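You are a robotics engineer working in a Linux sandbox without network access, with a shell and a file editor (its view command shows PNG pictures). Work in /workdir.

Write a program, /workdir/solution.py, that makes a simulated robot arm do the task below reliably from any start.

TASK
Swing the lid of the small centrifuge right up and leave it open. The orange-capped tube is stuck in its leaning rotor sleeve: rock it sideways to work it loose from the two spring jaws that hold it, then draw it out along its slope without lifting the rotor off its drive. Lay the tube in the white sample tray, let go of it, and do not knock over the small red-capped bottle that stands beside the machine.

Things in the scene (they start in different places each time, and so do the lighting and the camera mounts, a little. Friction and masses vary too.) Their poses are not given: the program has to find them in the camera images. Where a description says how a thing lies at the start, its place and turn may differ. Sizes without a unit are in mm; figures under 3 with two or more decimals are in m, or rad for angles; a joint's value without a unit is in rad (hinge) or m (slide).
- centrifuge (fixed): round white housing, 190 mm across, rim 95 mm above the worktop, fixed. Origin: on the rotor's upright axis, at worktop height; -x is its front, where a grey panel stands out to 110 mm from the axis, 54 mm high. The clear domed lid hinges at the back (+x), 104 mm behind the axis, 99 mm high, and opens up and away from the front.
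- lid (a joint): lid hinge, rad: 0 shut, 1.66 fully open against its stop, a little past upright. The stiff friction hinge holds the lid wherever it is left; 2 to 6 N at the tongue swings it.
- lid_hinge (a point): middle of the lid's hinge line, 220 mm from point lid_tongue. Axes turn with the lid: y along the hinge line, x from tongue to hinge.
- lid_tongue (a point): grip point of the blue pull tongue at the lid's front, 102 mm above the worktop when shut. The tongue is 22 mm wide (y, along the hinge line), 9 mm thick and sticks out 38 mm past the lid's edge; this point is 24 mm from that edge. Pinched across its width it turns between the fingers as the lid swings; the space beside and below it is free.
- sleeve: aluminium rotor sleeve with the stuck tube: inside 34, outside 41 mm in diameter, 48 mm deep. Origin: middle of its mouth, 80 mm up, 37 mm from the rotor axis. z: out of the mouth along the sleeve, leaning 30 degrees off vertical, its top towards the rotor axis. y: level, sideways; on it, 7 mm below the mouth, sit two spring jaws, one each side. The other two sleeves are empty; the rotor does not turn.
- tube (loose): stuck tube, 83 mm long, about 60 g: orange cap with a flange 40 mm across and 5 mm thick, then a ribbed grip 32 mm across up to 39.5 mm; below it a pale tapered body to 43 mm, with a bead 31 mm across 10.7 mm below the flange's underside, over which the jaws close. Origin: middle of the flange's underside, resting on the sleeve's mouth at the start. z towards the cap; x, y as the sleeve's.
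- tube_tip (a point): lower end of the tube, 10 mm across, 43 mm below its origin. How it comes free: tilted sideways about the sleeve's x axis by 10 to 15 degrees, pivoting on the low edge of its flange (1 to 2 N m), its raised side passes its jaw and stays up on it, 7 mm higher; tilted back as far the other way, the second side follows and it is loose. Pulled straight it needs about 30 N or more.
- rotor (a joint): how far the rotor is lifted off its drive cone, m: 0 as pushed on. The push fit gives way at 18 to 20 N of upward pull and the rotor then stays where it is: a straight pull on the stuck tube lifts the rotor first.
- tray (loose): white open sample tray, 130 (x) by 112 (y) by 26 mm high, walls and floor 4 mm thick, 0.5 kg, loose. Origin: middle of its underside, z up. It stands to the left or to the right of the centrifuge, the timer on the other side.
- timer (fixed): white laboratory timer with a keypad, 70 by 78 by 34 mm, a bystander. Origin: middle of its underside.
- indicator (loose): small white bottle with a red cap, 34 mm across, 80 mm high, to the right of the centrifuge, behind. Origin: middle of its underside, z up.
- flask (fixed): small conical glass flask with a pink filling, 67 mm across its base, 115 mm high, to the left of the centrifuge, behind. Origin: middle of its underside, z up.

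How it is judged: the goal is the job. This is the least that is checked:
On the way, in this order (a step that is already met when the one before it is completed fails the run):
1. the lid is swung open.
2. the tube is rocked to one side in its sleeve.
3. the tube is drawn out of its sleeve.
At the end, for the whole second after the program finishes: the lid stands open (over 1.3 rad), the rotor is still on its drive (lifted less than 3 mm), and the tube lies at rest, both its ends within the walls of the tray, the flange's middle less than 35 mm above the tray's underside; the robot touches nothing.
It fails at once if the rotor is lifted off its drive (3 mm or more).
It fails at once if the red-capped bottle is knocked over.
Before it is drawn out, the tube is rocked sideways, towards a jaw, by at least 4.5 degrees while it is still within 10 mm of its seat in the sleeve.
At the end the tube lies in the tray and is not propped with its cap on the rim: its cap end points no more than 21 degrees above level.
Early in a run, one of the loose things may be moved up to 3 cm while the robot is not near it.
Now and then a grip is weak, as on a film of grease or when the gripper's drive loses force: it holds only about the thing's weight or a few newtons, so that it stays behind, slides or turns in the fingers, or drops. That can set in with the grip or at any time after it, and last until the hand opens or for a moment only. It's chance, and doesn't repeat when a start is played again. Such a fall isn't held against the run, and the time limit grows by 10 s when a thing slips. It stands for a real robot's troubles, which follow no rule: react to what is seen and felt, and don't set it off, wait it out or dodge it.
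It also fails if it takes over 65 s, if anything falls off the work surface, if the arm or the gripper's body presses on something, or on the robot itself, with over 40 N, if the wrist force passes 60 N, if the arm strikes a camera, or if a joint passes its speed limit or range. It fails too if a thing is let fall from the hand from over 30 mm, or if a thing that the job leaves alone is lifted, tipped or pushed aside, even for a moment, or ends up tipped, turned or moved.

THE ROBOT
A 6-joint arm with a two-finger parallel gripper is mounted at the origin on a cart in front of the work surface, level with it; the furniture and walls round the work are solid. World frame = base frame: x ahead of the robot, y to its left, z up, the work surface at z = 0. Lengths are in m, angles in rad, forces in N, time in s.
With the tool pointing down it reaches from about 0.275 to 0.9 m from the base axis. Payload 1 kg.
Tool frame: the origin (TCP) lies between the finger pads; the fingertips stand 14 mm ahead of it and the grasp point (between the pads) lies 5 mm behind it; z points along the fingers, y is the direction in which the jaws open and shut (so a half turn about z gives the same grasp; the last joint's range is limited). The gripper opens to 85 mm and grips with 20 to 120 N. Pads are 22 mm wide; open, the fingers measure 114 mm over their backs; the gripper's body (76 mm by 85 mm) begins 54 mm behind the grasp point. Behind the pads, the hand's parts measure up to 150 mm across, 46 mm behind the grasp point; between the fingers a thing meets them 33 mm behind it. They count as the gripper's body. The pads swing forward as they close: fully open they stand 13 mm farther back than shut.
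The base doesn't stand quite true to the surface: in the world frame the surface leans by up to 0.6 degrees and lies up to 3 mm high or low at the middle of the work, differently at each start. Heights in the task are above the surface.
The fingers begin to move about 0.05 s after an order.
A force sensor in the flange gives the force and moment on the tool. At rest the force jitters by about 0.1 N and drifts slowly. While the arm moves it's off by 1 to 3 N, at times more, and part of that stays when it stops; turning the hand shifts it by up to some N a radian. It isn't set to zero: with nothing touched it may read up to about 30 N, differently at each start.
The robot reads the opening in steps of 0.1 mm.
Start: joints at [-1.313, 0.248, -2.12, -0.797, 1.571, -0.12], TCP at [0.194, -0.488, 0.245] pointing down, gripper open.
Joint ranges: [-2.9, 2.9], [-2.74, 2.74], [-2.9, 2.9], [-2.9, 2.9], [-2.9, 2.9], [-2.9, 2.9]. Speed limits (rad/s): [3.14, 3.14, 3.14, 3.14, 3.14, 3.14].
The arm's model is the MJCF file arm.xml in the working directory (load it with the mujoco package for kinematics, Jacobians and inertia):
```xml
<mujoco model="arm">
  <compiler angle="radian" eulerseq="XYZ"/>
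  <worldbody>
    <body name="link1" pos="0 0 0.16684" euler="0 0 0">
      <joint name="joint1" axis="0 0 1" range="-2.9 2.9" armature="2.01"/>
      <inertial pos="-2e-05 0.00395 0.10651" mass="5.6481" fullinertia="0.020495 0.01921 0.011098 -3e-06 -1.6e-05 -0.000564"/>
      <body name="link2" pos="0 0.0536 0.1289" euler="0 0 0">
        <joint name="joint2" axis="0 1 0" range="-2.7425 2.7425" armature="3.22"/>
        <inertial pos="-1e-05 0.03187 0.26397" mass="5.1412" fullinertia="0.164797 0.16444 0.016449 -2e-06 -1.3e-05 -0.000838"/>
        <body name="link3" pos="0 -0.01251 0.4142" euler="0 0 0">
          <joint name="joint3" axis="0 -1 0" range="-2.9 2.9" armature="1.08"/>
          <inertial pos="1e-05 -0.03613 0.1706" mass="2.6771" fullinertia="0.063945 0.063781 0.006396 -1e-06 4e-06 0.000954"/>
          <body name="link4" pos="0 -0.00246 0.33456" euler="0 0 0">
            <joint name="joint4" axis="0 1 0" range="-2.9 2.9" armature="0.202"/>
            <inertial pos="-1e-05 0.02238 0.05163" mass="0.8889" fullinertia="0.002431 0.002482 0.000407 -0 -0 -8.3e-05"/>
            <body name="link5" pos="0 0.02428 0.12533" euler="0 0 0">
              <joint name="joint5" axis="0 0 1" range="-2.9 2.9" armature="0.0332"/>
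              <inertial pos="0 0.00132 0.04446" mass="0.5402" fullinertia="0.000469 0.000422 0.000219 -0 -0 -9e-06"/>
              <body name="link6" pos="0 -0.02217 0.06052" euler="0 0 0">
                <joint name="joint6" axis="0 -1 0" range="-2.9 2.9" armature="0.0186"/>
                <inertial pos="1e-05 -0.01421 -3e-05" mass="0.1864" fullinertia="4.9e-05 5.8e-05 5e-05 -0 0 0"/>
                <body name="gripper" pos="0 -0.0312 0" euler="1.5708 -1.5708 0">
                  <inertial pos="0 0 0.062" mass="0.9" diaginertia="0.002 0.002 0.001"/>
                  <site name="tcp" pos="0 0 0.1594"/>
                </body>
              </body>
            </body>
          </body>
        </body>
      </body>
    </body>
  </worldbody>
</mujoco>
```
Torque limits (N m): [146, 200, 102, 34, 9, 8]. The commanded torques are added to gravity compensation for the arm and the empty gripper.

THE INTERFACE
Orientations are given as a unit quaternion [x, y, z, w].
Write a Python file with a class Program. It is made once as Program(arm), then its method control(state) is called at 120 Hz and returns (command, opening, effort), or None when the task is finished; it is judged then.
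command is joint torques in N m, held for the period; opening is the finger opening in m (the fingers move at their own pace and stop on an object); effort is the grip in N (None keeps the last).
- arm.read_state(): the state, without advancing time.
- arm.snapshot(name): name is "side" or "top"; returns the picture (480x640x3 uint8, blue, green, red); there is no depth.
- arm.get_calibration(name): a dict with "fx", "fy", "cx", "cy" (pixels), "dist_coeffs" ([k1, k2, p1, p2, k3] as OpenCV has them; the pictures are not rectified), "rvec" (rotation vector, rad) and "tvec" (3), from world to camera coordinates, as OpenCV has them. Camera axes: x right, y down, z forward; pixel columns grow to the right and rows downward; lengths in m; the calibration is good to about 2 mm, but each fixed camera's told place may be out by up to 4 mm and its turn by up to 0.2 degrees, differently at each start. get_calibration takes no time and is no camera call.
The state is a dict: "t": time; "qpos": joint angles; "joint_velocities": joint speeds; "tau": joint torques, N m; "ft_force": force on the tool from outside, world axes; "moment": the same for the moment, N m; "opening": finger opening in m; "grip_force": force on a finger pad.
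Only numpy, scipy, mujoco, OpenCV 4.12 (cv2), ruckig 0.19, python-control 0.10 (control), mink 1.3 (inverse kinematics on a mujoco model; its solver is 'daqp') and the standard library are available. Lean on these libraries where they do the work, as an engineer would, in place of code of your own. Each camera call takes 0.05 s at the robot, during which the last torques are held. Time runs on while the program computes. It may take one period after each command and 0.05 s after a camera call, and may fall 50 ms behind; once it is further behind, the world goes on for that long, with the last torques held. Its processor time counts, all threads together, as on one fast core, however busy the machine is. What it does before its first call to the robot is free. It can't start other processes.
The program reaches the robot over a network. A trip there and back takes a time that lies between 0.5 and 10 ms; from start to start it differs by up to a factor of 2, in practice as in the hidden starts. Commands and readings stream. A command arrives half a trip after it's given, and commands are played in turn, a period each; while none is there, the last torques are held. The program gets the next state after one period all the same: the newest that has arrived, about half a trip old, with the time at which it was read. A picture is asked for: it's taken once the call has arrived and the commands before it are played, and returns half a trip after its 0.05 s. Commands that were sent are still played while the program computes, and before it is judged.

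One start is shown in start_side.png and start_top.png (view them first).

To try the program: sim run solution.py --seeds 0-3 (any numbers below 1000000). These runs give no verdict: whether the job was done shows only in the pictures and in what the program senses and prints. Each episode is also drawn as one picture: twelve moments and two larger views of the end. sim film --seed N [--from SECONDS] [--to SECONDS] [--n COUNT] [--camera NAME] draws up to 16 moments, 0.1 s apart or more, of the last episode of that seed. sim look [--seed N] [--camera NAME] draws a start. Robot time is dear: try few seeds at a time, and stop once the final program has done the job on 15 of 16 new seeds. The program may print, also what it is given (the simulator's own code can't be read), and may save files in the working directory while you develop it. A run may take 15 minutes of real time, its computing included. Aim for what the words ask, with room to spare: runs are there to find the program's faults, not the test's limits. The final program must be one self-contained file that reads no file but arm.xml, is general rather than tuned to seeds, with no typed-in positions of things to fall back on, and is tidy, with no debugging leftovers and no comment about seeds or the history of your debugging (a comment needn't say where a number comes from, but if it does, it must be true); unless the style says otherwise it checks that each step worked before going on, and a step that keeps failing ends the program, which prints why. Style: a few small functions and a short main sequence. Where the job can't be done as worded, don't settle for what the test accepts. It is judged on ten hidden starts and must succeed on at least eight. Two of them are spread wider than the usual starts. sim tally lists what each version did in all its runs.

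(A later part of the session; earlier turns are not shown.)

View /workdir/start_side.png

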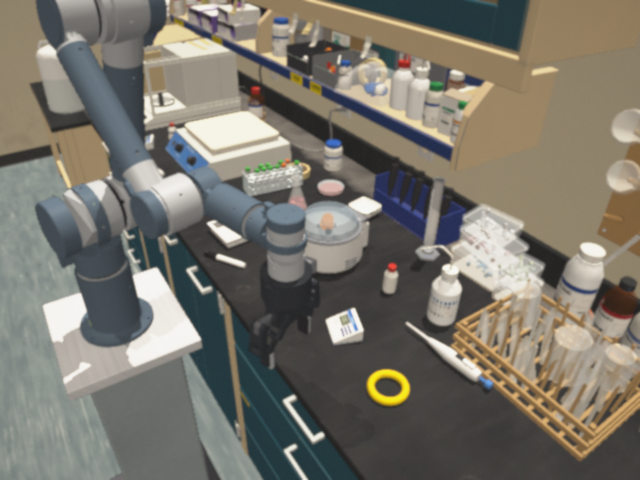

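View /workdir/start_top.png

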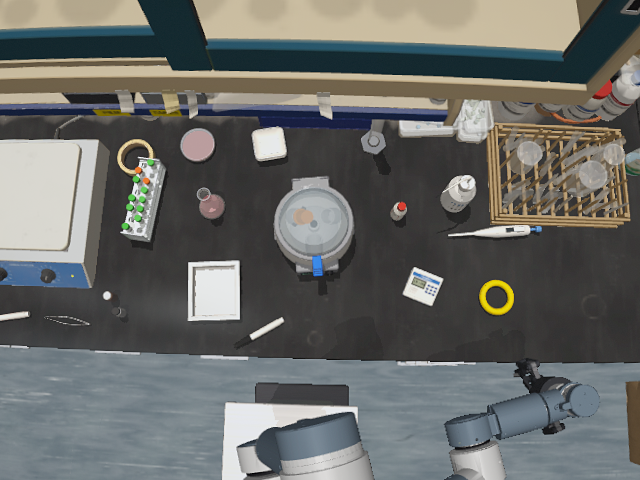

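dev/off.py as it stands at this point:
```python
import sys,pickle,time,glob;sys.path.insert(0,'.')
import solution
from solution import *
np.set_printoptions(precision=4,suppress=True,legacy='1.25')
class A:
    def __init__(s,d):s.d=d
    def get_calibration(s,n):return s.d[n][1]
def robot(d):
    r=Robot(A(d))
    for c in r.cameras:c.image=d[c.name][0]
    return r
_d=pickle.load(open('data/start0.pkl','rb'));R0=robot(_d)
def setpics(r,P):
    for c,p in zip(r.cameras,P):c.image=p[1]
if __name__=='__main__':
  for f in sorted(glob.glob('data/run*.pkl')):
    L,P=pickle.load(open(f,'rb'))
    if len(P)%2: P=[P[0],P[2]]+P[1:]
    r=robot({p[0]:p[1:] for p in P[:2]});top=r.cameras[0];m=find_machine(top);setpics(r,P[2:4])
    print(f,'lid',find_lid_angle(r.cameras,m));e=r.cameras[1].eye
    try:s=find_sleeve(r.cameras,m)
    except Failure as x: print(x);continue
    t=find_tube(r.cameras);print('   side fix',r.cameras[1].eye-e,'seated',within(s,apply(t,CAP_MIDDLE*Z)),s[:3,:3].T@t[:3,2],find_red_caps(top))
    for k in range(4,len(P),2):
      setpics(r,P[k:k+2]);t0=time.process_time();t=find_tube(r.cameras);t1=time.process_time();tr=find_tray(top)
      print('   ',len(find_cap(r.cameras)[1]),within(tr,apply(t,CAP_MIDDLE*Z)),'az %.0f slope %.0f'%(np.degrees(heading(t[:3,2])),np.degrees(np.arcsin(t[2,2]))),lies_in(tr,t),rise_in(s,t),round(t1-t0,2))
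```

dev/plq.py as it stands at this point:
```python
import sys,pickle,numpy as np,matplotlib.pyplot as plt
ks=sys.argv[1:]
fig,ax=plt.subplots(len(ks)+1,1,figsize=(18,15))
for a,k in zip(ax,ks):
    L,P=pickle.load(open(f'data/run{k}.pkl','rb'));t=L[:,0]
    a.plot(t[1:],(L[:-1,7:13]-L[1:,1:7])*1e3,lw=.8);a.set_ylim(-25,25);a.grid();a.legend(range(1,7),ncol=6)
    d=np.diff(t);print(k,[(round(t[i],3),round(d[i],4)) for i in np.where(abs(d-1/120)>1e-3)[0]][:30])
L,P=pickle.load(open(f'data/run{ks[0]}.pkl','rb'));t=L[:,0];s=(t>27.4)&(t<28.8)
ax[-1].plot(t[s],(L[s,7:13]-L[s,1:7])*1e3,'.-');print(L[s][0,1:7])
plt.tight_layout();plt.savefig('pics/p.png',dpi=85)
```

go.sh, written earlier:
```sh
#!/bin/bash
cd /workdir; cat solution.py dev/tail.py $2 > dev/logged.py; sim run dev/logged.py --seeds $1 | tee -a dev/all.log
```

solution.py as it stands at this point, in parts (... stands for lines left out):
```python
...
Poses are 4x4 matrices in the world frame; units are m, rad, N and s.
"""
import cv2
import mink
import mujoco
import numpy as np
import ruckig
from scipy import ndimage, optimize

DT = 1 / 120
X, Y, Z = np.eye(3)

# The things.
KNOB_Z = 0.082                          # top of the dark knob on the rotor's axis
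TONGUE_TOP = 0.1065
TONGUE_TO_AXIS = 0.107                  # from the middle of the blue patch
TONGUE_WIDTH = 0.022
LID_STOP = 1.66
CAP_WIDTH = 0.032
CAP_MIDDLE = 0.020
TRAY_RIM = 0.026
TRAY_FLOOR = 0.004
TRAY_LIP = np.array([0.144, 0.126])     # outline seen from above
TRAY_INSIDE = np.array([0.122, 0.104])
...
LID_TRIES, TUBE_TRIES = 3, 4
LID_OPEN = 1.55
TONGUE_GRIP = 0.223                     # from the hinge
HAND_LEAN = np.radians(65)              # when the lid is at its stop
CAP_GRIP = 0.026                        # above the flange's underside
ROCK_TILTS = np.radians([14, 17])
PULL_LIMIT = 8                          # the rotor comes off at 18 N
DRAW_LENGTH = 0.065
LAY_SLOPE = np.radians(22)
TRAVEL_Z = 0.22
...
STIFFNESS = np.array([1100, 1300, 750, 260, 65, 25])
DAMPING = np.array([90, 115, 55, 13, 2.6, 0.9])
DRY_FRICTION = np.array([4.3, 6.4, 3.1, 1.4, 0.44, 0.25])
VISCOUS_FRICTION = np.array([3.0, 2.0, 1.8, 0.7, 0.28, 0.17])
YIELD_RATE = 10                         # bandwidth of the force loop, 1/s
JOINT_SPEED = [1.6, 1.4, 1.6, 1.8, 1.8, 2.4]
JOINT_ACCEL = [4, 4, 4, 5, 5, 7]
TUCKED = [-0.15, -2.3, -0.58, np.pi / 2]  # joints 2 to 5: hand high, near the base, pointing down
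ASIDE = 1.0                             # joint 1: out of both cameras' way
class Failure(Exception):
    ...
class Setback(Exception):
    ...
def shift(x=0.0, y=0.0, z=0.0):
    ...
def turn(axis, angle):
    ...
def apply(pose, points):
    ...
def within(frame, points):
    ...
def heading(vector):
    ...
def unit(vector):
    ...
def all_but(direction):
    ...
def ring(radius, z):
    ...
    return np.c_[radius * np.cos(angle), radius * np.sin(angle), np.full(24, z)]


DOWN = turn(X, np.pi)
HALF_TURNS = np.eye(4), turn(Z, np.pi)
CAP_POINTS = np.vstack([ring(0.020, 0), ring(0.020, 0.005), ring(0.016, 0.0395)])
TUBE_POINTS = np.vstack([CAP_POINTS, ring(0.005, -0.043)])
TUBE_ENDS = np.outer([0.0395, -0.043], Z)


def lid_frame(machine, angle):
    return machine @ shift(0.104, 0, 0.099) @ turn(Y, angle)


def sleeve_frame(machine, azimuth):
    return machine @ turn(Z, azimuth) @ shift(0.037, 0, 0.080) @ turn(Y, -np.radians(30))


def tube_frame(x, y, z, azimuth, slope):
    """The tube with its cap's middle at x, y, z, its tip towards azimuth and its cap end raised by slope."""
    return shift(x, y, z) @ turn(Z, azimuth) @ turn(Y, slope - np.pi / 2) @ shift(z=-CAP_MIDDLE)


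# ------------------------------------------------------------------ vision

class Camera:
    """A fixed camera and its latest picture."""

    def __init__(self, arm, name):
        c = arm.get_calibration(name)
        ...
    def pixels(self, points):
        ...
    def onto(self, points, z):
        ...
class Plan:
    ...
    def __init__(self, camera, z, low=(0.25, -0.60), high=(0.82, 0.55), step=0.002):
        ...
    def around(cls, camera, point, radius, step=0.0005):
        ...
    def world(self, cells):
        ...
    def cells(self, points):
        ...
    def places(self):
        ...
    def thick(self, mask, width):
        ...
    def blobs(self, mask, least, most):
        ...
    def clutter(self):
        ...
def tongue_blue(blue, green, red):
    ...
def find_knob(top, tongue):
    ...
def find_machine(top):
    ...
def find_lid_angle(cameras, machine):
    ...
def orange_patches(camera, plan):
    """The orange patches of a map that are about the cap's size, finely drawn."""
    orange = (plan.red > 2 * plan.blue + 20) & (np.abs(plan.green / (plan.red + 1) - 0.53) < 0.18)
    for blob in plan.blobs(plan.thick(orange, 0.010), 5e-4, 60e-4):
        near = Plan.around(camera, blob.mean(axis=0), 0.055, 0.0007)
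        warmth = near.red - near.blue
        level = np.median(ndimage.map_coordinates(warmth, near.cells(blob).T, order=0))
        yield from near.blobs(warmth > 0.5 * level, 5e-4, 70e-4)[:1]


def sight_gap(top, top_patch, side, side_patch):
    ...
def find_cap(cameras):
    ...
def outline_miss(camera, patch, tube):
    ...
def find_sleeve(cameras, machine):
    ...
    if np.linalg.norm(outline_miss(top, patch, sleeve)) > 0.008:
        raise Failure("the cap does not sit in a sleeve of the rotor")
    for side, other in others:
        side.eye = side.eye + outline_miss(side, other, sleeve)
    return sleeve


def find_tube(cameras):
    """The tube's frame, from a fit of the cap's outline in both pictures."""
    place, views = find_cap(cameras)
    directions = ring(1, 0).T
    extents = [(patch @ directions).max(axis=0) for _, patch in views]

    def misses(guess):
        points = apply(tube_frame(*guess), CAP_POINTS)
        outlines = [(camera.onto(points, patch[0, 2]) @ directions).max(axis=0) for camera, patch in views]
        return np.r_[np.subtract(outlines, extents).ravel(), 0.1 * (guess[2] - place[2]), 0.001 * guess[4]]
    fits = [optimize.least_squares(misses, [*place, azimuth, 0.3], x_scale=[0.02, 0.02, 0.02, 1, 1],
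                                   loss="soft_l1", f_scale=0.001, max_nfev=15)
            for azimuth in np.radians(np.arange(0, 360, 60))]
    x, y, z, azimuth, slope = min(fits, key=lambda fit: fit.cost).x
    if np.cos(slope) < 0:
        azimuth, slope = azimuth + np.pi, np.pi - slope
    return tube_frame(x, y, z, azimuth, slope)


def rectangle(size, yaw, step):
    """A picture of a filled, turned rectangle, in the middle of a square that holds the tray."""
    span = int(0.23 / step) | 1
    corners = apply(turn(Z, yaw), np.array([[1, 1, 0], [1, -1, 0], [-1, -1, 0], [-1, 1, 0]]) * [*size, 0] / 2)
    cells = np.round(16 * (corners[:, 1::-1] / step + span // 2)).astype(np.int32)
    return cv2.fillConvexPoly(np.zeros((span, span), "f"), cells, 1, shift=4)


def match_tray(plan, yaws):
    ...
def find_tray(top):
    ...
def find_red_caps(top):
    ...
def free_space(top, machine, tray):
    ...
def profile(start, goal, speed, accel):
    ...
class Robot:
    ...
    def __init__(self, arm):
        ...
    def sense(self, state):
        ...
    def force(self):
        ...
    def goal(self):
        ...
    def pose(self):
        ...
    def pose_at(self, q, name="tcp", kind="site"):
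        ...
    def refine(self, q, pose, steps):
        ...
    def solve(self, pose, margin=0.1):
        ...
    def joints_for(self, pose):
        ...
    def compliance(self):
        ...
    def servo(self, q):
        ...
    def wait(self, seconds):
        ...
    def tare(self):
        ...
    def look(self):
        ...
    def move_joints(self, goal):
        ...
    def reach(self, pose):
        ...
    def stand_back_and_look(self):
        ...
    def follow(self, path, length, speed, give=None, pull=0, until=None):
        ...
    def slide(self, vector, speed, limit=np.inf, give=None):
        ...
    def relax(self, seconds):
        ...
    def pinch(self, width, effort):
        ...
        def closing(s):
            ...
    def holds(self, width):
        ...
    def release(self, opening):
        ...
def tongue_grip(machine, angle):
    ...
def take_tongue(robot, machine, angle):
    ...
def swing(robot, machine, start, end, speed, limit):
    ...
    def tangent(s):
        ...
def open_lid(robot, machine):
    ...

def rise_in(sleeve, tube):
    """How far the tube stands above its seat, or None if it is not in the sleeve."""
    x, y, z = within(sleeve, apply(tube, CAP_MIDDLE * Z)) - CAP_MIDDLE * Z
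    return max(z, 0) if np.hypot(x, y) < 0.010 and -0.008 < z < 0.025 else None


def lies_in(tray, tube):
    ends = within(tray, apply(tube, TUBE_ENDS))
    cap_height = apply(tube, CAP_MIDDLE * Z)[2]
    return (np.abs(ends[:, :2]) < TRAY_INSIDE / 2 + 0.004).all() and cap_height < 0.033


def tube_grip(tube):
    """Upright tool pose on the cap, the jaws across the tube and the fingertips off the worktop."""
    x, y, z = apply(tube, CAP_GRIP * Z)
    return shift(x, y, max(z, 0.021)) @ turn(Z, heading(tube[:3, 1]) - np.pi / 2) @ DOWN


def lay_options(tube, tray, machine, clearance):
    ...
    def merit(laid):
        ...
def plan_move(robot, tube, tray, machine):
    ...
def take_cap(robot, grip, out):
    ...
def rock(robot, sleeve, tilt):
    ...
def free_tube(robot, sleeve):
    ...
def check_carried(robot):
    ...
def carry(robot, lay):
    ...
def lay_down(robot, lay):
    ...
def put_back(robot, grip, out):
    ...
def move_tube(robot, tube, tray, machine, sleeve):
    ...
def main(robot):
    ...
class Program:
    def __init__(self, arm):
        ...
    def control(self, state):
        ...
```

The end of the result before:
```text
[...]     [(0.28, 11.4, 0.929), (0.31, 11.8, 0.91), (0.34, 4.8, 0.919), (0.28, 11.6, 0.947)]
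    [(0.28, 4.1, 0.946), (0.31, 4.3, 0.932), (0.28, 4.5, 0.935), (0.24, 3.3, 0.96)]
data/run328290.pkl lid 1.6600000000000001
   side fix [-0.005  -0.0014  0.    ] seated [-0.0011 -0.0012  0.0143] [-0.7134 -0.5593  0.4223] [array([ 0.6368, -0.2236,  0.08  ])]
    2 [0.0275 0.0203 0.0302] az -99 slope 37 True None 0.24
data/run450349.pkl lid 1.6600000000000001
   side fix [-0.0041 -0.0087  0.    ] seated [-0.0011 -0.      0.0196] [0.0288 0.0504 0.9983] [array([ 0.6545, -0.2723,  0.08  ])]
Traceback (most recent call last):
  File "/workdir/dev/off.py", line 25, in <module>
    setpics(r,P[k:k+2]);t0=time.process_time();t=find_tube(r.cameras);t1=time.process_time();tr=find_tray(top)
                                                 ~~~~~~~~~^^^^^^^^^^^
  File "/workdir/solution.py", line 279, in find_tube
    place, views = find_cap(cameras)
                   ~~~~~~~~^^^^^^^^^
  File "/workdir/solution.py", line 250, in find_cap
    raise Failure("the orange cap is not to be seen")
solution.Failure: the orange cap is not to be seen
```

```bash
cd /workdir; cat > dev/crop.py <<'E'
import sys;sys.path.insert(0,'dev')
from off import *
rows=[]
for f in sorted(glob.glob('data/run*.pkl')):
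    L,P=pickle.load(open(f,'rb'))
    r=robot({p[0]:p[1:] for p in P[-2:]});top,side=r.cameras;tr=find_tray(top);row=[]
    for c in r.cameras:
        u,v=c.pixels(tr[None,:3,3])[0].astype(int);row.append(cv2.resize(c.image[v-40:v+30,u-35:u+35],None,fx=4,fy=4,interpolation=cv2.INTER_CUBIC))
        I=c.image[v-40:v+30,u-35:u+35].reshape(-1,3).astype(int);w=I[:,2]-I[:,0];print(f,c.name,np.percentile(I[w>w.max()*.6],[10,50,90],axis=0).tolist())
    rows.append(np.vstack(row))
cv2.imwrite('pics/z.png',np.hstack(rows))
E
python dev/crop.py
```

View /workdir/pics/z.png

```text
data/run328290.pkl top [[0.0, 98.0, 183.4], [0.0, 135.0, 218.0], [15.0, 159.0, 224.8]]
data/run328290.pkl side [[37.0, 98.8, 191.2], [42.0, 146.0, 238.0], [78.20000000000002, 160.0, 243.0]]
data/run450349.pkl top [[0.0, 102.5, 204.0], [0.0, 139.0, 228.0], [24.5, 165.0, 230.0]]
data/run450349.pkl side [[10.0, 105.0, 210.0], [10.0, 128.0, 237.0], [62.0, 145.0, 243.0]]
data/run465854.pkl top [[0.0, 106.0, 199.4], [0.0, 132.0, 232.0], [0.6000000000000227, 144.0, 244.3]]
data/run465854.pkl side [[10.0, 110.0, 214.0], [20.5, 150.0, 246.0], [66.1, 179.0, 247.0]]
data/run474282.pkl top [[0.0, 97.6, 194.0], [0.0, 125.0, 224.0], [0.0, 139.0, 236.0]]
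data/run474282.pkl side [[10.0, 109.0, 213.4], [24.0, 148.0, 245.0], [60.0, 188.0, 247.0]]
data/run583031.pkl top [[0.0, 97.3, 191.3], [0.0, 127.5, 228.0], [0.0, 140.0, 243.0]]
data/run583031.pkl side [[10.0, 111.3, 216.2], [40.0, 135.0, 237.5], [86.10000000000001, 151.7, 246.0]]
data/run684420.pkl top [[118.0, 122.0, 148.0], [123.0, 126.0, 154.0], [134.0, 136.0, 170.0]]
data/run684420.pkl side [[139.0, 148.4, 180.0], [172.0, 197.0, 208.0], [194.0, 219.0, 226.0]]
data/run982425.pkl top [[47.0, 123.9, 204.8], [54.0, 145.0, 218.0], [58.099999999999994, 159.0, 222.0]]
data/run982425.pkl side [[10.0, 109.0, 216.0], [19.5, 157.0, 243.0], [59.70000000000002, 175.0, 245.0]]
```

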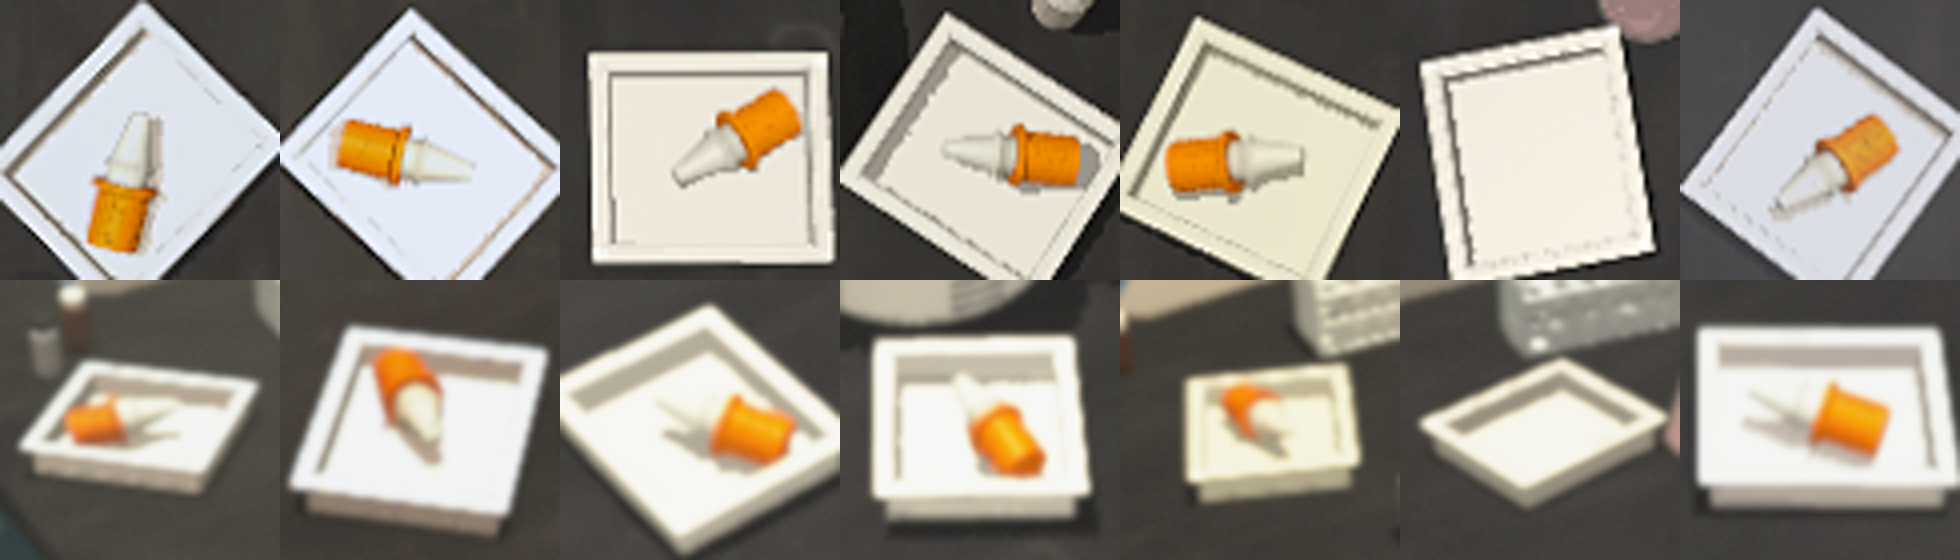

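```bash
cd /workdir; python - <<'E'
s=open('solution.py').read()
s=s.replace("orange = (plan.red > 2 * plan.blue + 20) & (np.abs(plan.green / (plan.red + 1) - 0.53) < 0.18)","orange = (plan.red > 2.2 * plan.blue + 20) & (plan.green > 0.35 * plan.red) & (plan.green < 0.78 * plan.red)")
a=s.index("def find_tube");b=s.index("def rectangle")
s=s[:a]+'''def find_tube(cameras):
    """The tube's frame: of all its turns, the one whose cap best fits the outlines in the pictures."""
    place, views = find_cap(cameras)
    directions = ring(1, 0).T

    def misses(points):
        """How far the outlines stand out past the patches, all round. The blurred side view counts less."""
        return np.concatenate([weight * ((camera.onto(points, patch[0, 2]) @ directions).max(axis=-2)
                                         - (patch @ directions).max(axis=0))
                               for (camera, patch), weight in zip(views, (1, 0.3))], axis=-1)
    per_shift = (misses(place + 0.001 * np.eye(3)[:, None]) - misses(place[None])) / 0.001
    if len(views) == 1:
        per_shift[2] = 0
    miss = misses(TUBE_TURNS_POINTS + place)
    shifts = -miss @ np.linalg.pinv(per_shift)
    cost = np.abs(miss + shifts @ per_shift).mean(axis=1) + 1e-4 * np.abs(TUBE_TURNS[:, 2, 2])
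    if DEBUG: i=cost.argmin(); print('      cost %.2f other %.2f'%(1e3*cost[i],1e3*cost[TUBE_TURNS[:,:3,2]@TUBE_TURNS[i,:3,2]<.7].min()))
    return shift(*place + shifts[cost.argmin()]) @ TUBE_TURNS[cost.argmin()]


'''+s[b:]
a=s.index("def tube_frame");b=s.index("# ------------------------------------------------------------------ vision")
s=s[:a].rstrip()+"\n\n\n"+s[b:]
s=s.replace('''TUBE_ENDS = np.outer([0.0395, -0.043], Z)
''','''TUBE_ENDS = np.outer([0.0395, -0.043], Z)
TUBE_TURNS = np.array([turn(Z, azimuth) @ turn(Y, -tilt) @ shift(z=-CAP_MIDDLE)
                       for azimuth in np.radians(np.arange(0, 360, 5))
                       for tilt in np.radians(np.arange(6, 180, 10))])
TUBE_TURNS_POINTS = np.array([apply(tube, CAP_POINTS) for tube in TUBE_TURNS])
DEBUG=0
''').replace("ndimage, optimize","ndimage")
open('solution.py','w').write(s)
E
sed -i 's/^if __name__==.__main__.:/&\n  solution.DEBUG=1/' dev/off.py; python dev/off.py
```

```text
data/run328290.pkl lid 1.6600000000000001
      cost 0.46 other 0.80
   side fix [-0.0053 -0.0021  0.    ] seated [-0.0008 -0.      0.0206] [0.072  0.0479 0.9962] [array([ 0.6368, -0.2236,  0.08  ])]
      cost 1.97 other 1.99
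    2 [0.0274 0.0194 0.0288] az -95 slope 34 True None 0.04
data/run450349.pkl lid 1.6600000000000001
      cost 0.62 other 0.85
   side fix [-0.0041 -0.0087  0.    ] seated [-0.001  -0.0002  0.0201] [0.07   0.0168 0.9974] [array([ 0.6545, -0.2723,  0.08  ])]
      cost 1.58 other 1.72
    2 [0.0295 0.0176 0.0137] az 60 slope -56 True None 0.07
data/run465854.pkl lid 1.6600000000000001
      cost 0.51 other 0.92
   side fix [ 0.0039 -0.005   0.    ] seated [-0.0003  0.      0.0201] [0.0698 0.0061 0.9975] [array([ 0.6319, -0.3077,  0.08  ])]
      cost 1.28 other 1.36
    2 [-0.0323 -0.021   0.0205] az -55 slope 4 True None 0.04
data/run474282.pkl lid 1.6600000000000001
      cost 0.45 other 0.84
   side fix [-0.0004 -0.0094  0.    ] seated [-0.0007 -0.0001  0.0204] [0.0705 0.0275 0.9971] [array([ 0.5819, -0.2596,  0.08  ])]
      cost 1.16 other 1.18
    2 [-0.0299 -0.02    0.0251] az -125 slope 64 True None 0.06
data/run583031.pkl lid 1.6600000000000001
      cost 0.47 other 0.84
   side fix [-0.0057  0.0089  0.    ] seated [-0.0007 -0.0002  0.0204] [0.0705 0.0267 0.9972] [array([ 0.639 , -0.1878,  0.08  ])]
      cost 1.12 other 1.26
    2 [0.0299 0.0173 0.0165] az 80 slope -46 True None 0.04
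data/run684420.pkl lid 1.6600000000000001
      cost 0.44 other 0.80
   side fix [0.0002 0.0008 0.    ] seated [-0.0004  0.0003  0.0201] [0.0722 0.0495 0.9962] [array([ 0.59  , -0.2888,  0.08  ])]
      cost 0.42 other 0.79
    2 [-0.0251 -0.3762  0.0975] az -140 slope 64 False 0.00029725077806394204 0.04
data/run982425.pkl lid 1.6600000000000001
      cost 0.48 other 0.90
   side fix [-0.0067 -0.0085  0.    ] seated [-0.0004 -0.0002  0.0198] [0.0703 0.0241 0.9972] [array([ 0.6357, -0.2474,  0.08  ])]
      cost 1.46 other 1.51
    2 [-0.0166  0.0109  0.0231] az -55 slope 74 True None 0.04
```

```bash
cd /workdir; cat > dev/crop2.py <<'E'
import sys;sys.path.insert(0,'dev')
from off import *
rows=[]
for f in sorted(glob.glob('data/run*.pkl'))[:7] if len(sys.argv)<2 else [f'data/run{k}.pkl' for k in sys.argv[1:]]:
    L,P=pickle.load(open(f,'rb'))
    if len(P)%2: P=[P[0],P[2]]+P[1:]
    r=robot({p[0]:p[1:] for p in P[:2]});m=find_machine(r.cameras[0]);setpics(r,P[2:4]);find_sleeve(r.cameras,m);setpics(r,P[-2:]);row=[]
    t=find_tube(r.cameras)
    for c,p in find_cap(r.cameras)[1]:
        pl=Plan.around(c,p.mean(0),.054,.0004);I=cv2.merge([pl.blue,pl.green,pl.red]).astype(np.uint8)
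        for pts,col in((p,(255,0,0)),(c.onto(apply(t,CAP_POINTS),p[0,2]),(0,255,0))):
            cv2.polylines(I,[cv2.convexHull(pl.cells(pts)[:,::-1].astype(np.int32))],True,col)
        row.append(I)
    rows.append(np.vstack(row))
cv2.imwrite('pics/z.png',np.hstack(rows))
E
python dev/crop2.py
```

View /workdir/pics/z.png

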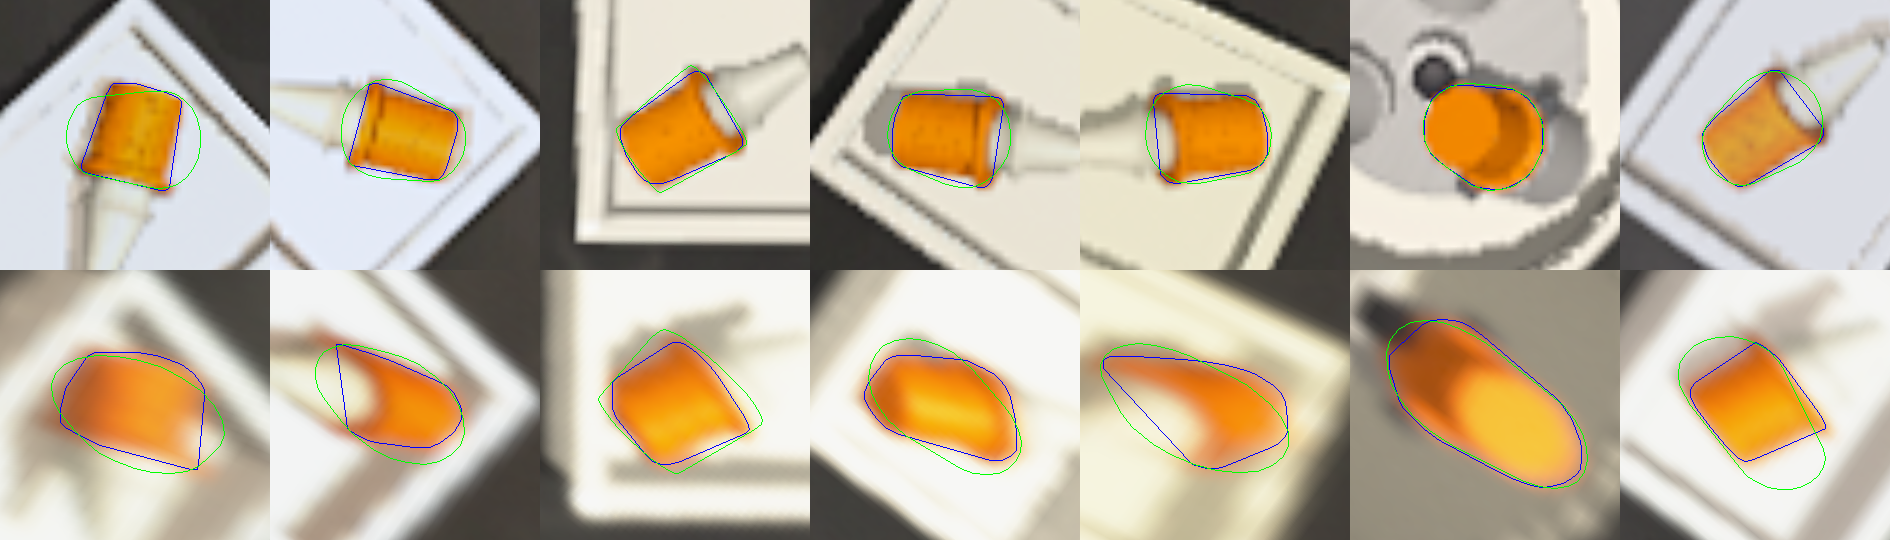

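```bash
cd /workdir; python - <<'E'
s=open('solution.py').read()
s=s.replace("near.blobs(warmth > 0.5 * level","near.blobs(warmth > 0.35 * level")
a=s.index("def find_tube");b=s.index("def rectangle")
s=s[:a]+'''def cap_extents(camera, place, z):
    """For each turn of a tube with its cap at place: how far the cap's visible outline reaches all round."""
    eyes = (camera.eye - place - TUBE_TURNS[:, None, :3, 3]) @ TUBE_TURNS[:, :3, :3]
    rays, hidden = eyes - CAP_POINTS, False
    for level, radius in BODY_DISCS:
        share = (level - CAP_POINTS[:, 2:]) / rays[..., 2:]
        hidden |= (share[..., 0] > 0) & (np.linalg.norm((CAP_POINTS + share * rays)[..., :2], axis=-1) < radius)
    points = camera.onto(TUBE_TURNS_POINTS + place, z)
    points[hidden] = camera.onto(place, z)
    return (points @ ALL_ROUND).max(axis=1)


def find_tube(cameras):
    """The tube's frame: of all its turns, the one whose cap best fits the outlines in the pictures."""
    place, views = find_cap(cameras)
    misses, per_shift = [], []
    for (camera, patch), weight in zip(views, (1, 0.3)):
        z = patch[0, 2]
        miss = weight * (cap_extents(camera, place, z) - (patch @ ALL_ROUND).max(axis=0))
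        misses.append(miss - miss.mean(axis=1, keepdims=True))
        per_shift.append(weight * (camera.onto(place + 0.001 * np.eye(3), z) - camera.onto(place, z)) @ ALL_ROUND / 0.001)
    misses, per_shift = np.hstack(misses), np.hstack(per_shift)
    shifts = -misses @ np.linalg.pinv(per_shift, rcond=0.01)
    cost = np.abs(misses + shifts @ per_shift).mean(axis=1) + 2e-4 * np.abs(TUBE_TURNS[:, 2, 2])
    if DEBUG: i=cost.argmin(); print('      cost %.2f other %.2f'%(1e3*cost[i],1e3*cost[TUBE_TURNS[:,:3,2]@TUBE_TURNS[i,:3,2]<.7].min()))
    return shift(*place + shifts[cost.argmin()]) @ TUBE_TURNS[cost.argmin()]


'''+s[b:]
s=s.replace("DEBUG=0\n","BODY_DISCS = (-0.005, 0.014), (-0.0107, 0.0155), (-0.025, 0.010)\nALL_ROUND = ring(1, 0).T\nDEBUG=0\n")
open('solution.py','w').write(s)
E
python dev/off.py;python dev/crop2.py
```

View /workdir/pics/z.png

```text
data/run328290.pkl lid 1.6600000000000001
      cost 0.46 other 0.70
   side fix [-0.0053 -0.0021  0.    ] seated [-0.0007  0.      0.0205] [0.072  0.0479 0.9962] [array([ 0.6368, -0.2236,  0.08  ])]
      cost 0.50 other 1.27
    2 [0.0306 0.0181 0.0261] az 170 slope 4 True None 0.21
data/run450349.pkl lid 1.6600000000000001
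      cost 0.61 other 0.89
   side fix [-0.0038 -0.0083  0.    ] seated [-0.0009 -0.0001  0.0201] [0.07   0.0168 0.9974] [array([ 0.6545, -0.2723,  0.08  ])]
      cost 0.46 other 0.94
    2 [0.0284 0.0179 0.0176] az 75 slope -16 True None 0.2
data/run465854.pkl lid 1.6600000000000001
      cost 0.48 other 0.83
   side fix [ 0.0038 -0.0051  0.    ] seated [-0.0002  0.0001  0.02  ] [0.0698 0.0061 0.9975] [array([ 0.6319, -0.3077,  0.08  ])]
      cost 0.43 other 1.00
    2 [-0.0325 -0.0211  0.0195] az -60 slope -6 True None 0.21
data/run474282.pkl lid 1.6600000000000001
      cost 0.49 other 0.75
   side fix [-0.0006 -0.0098  0.    ] seated [-0.0006 -0.0002  0.0202] [0.0705 0.0275 0.9971] [array([ 0.5819, -0.2596,  0.08  ])]
      cost 0.46 other 0.71
    2 [-0.0295 -0.0211  0.0197] az -105 slope 24 True None 0.16
data/run583031.pkl lid 1.6600000000000001
      cost 0.49 other 0.85
   side fix [-0.0058  0.0086  0.    ] seated [-0.0007 -0.0002  0.0205] [0.0705 0.0267 0.9972] [array([ 0.639 , -0.1878,  0.08  ])]
      cost 0.46 other 0.89
    2 [0.0267 0.0168 0.0227] az 95 slope -6 True None 0.18
data/run684420.pkl lid 1.6600000000000001
      cost 0.42 other 0.70
   side fix [0.0002 0.0009 0.    ] seated [-0.0003  0.0004  0.0199] [0.0722 0.0495 0.9962] [array([ 0.59  , -0.2888,  0.08  ])]
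      cost 0.40 other 0.70
    2 [-0.025  -0.3761  0.0974] az -140 slope 64 False 0.0001881025807092783 0.09
data/run982425.pkl lid 1.6600000000000001
      cost 0.45 other 0.79
   side fix [-0.0067 -0.0087  0.    ] seated [-0.0004  0.      0.0198] [0.0736 0.0621 0.9954] [array([ 0.6357, -0.2474,  0.08  ])]
      cost 0.47 other 0.98
    2 [-0.0169  0.011   0.0191] az -55 slope -6 True None 0.08
```

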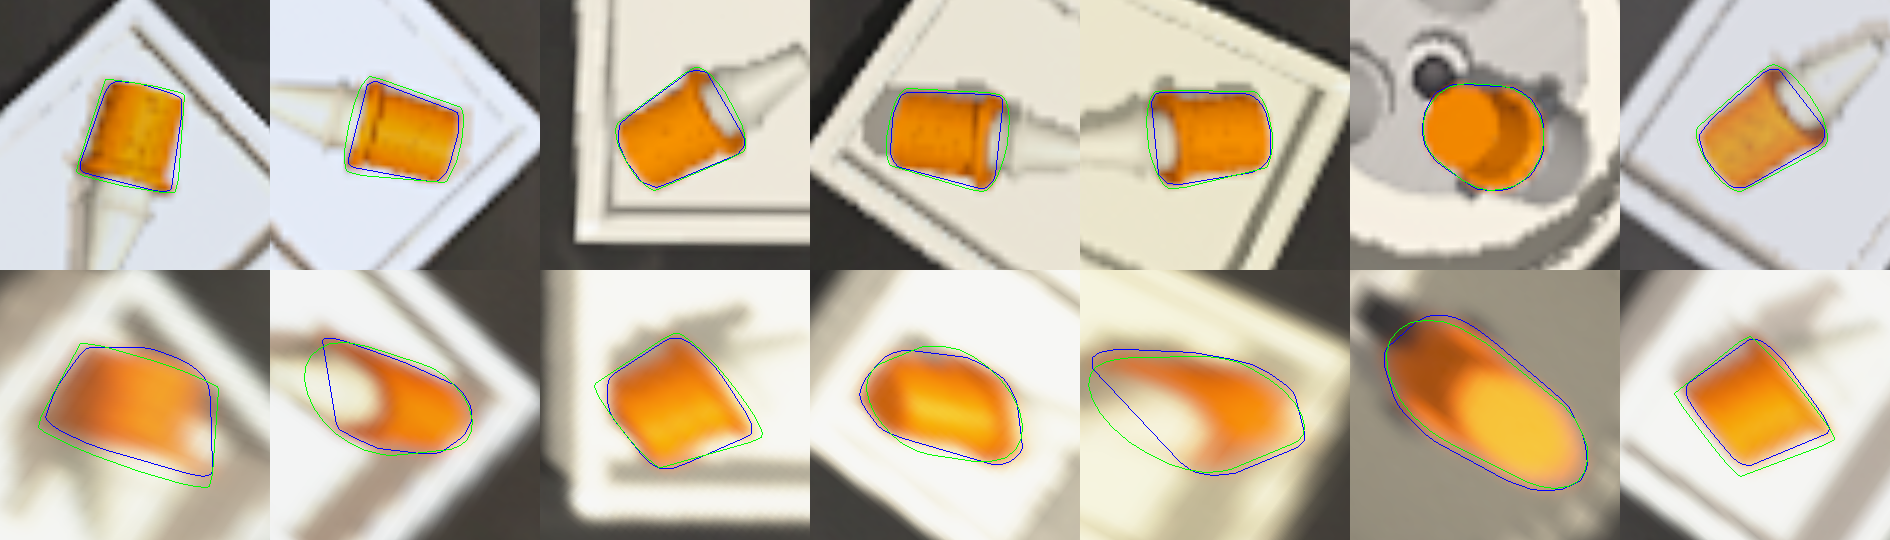

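```bash
cd /workdir; python - <<'E'
s=open('solution.py').read()
a=s.index("def cap_extents");b=s.index("def rectangle")
s=s[:a]+'''def cap_extents(camera, place, z):
    """For each turn of a tube with its cap at place: how far the cap's visible outline reaches all round."""
    rays = (camera.eye - place - TUBE_TURNS[:, None, :3, 3]) @ TUBE_TURNS[:, :3, :3] - CAP_POINTS
    points = camera.onto(TURNED_POINTS[:, :len(CAP_POINTS)] + place, z)
    for level, radius in BODY_DISCS:
        share = (level - CAP_POINTS[:, 2:]) / rays[..., 2:]
        hidden = (share[..., 0] > 0) & (np.linalg.norm((CAP_POINTS + share * rays)[..., :2], axis=-1) < radius)
        points[hidden] = camera.onto(place, z)
    return (points @ ALL_ROUND).max(axis=1)


def find_tube(cameras):
    """The tube's frame: of all its turns, the one whose cap best fits the outlines in the pictures.

    The blurred side view counts less. Level poses are preferred, and those that enter the worktop ruled out."""
    place, views = find_cap(cameras)
    misses, per_shift = [], []
    for (camera, patch), weight in zip(views, (1, 0.3)):
        z = patch[0, 2]
        miss = cap_extents(camera, place, z) - (patch @ ALL_ROUND).max(axis=0)
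        motion = (camera.onto(place + 0.001 * np.eye(3), z) - camera.onto(place, z)) / 0.001
        misses.append(weight * (miss - miss.mean(axis=1, keepdims=True)))
        per_shift.append(weight * motion @ ALL_ROUND)
    misses, per_shift = np.hstack(misses), np.hstack(per_shift)
    shifts = -misses @ np.linalg.pinv(per_shift, rcond=0.01)
    sunk = np.maximum(-0.004 - (TURNED_POINTS[..., 2].min(axis=1) + place[2] + shifts[:, 2]), 0)
    cost = np.abs(misses + shifts @ per_shift).mean(axis=1) + 2e-4 * np.abs(TUBE_TURNS[:, 2, 2]) + 0.1 * sunk
    return shift(*place + shifts[cost.argmin()]) @ TUBE_TURNS[cost.argmin()]


'''+s[b:]
s=s.replace("DEBUG=0\n","").replace("TUBE_TURNS_POINTS = np.array([apply(tube, CAP_POINTS)","TURNED_POINTS = np.array([apply(tube, TUBE_POINTS)")
s=s.replace("(-0.025, 0.010)\n","(-0.025, 0.010)  # level and radius\n")
a=s.index("def lies_in");b=s.index("def tube_grip")
s=s[:a]+'''def lies_in(tray, tube):
    """Whether both ends are within the walls, and the tube neither stands nor is propped on the rim."""
    cap_gap, tip_gap = (TRAY_INSIDE / 2 - np.abs(within(tray, apply(tube, TUBE_ENDS))[:, :2])).min(axis=1)
    low = apply(tube, CAP_MIDDLE * Z)[2] < (0.040 if cap_gap > 0.010 else 0.028)
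    return cap_gap > -0.003 and tip_gap > 0.002 and low and abs(tube[2, 2]) < 0.7


'''+s[b:]
open('solution.py','w').write(s)
E
python dev/off.py | grep az; dev/go.sh 6; dev/go.sh 3; python dev/plq.py 982425 684420 >/dev/null
```

View /workdir/pics/p.png

```text
    2 [0.0306 0.0181 0.0261] az 170 slope 4 True None 0.15
    2 [0.0284 0.0179 0.0176] az 75 slope -16 True None 0.15
    2 [-0.0325 -0.0211  0.0195] az -60 slope -6 True None 0.15
    2 [-0.0292 -0.0211  0.0191] az -95 slope -6 True None 0.14
    2 [0.0267 0.0168 0.0227] az 95 slope -6 True None 0.14
    2 [-0.025  -0.3761  0.0974] az -140 slope 64 False 0.0001881025807092783 0.08
    2 [-0.0169  0.011   0.0191] az -55 slope -6 True None 0.1
seed 6: ran (37.74 s, 0.5 s of it while the program computed)
  peaks (forces smoothed over 0.04 s; joint_speed as a share of its limit): {'wrist_N': 20.54, 'joint_speed': 0.76}
  printed:
    KEY 982425
      0.2 find_machine (array([ 0.5406, -0.0777]), -3)
      5.4 take_tongue [0.0001 0.0011 0.    ]
     13.3 open_lid 
     13.3 find_sleeve ((array([ 0.5654, -0.0491]), 48), 'lid', 1.6600000000000001)
     13.3 find_tray (array([ 0.438, -0.322]), 146)
     13.3 plan_move (-54, array([-0.79,  0.87, -1.53, -0.17,  1.66,  0.12]))
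     19.2 take_cap [ 0.0005  0.0009 -0.0006]
     25.0 rock [-0.0017 -0.0044  0.0408]
     32.1 lay_down (array([ 0.0017, -0.0011,  0.002 ]), 0.029591, 100)
     36.1 find_tube (array([ 0.4629, -0.3537,  0.0196]), array([ 0.6393, -0.7618, -0.1045]))
     36.1 find_tray (array([ 0.438, -0.322]), 146)
    Done: the tube lies in the tray.
    max pull while gripping hard 4.3
seed 6 drawn, picture: /workdir/pics/film_31_6.png
1 run
seed 3: ran (37.4 s, 0.52 s of it while the program computed)
  peaks (forces smoothed over 0.04 s; joint_speed as a share of its limit): {'wrist_N': 16.4, 'joint_speed': 0.76}
  printed:
    KEY 684420
      0.2 find_machine (array([ 0.5205, -0.1558]), 1)
      5.3 take_tongue [-0.0001  0.0024  0.    ]
     13.3 open_lid 
     13.3 find_sleeve ((array([ 0.5455, -0.1261]), 47), 'lid', 1.6400000000000001)
     13.3 find_tray (array([0.485, 0.238]), 12)
     13.3 plan_move (142, array([ 0.62,  1.08, -2.24, -1.97,  0.94,  1.21]))
     19.2 take_cap [-0.0005  0.0003 -0.0008]
     25.0 rock [-0.0026 -0.0039  0.0397]
     32.5 lay_down (array([ 0.0004, -0.0002, -0.0013]), 0.02921, 99)
     35.7 find_tube (array([0.462 , 0.2575, 0.0192]), array([-0.6797,  0.6797, -0.2756]))
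     35.7 find_tray (array([0.485, 0.238]), 12)
    Done: the tube lies in the tray.
    max pull while gripping hard 4.8
seed 3 drawn, picture: /workdir/pics/film_32_3.png
1 run
```

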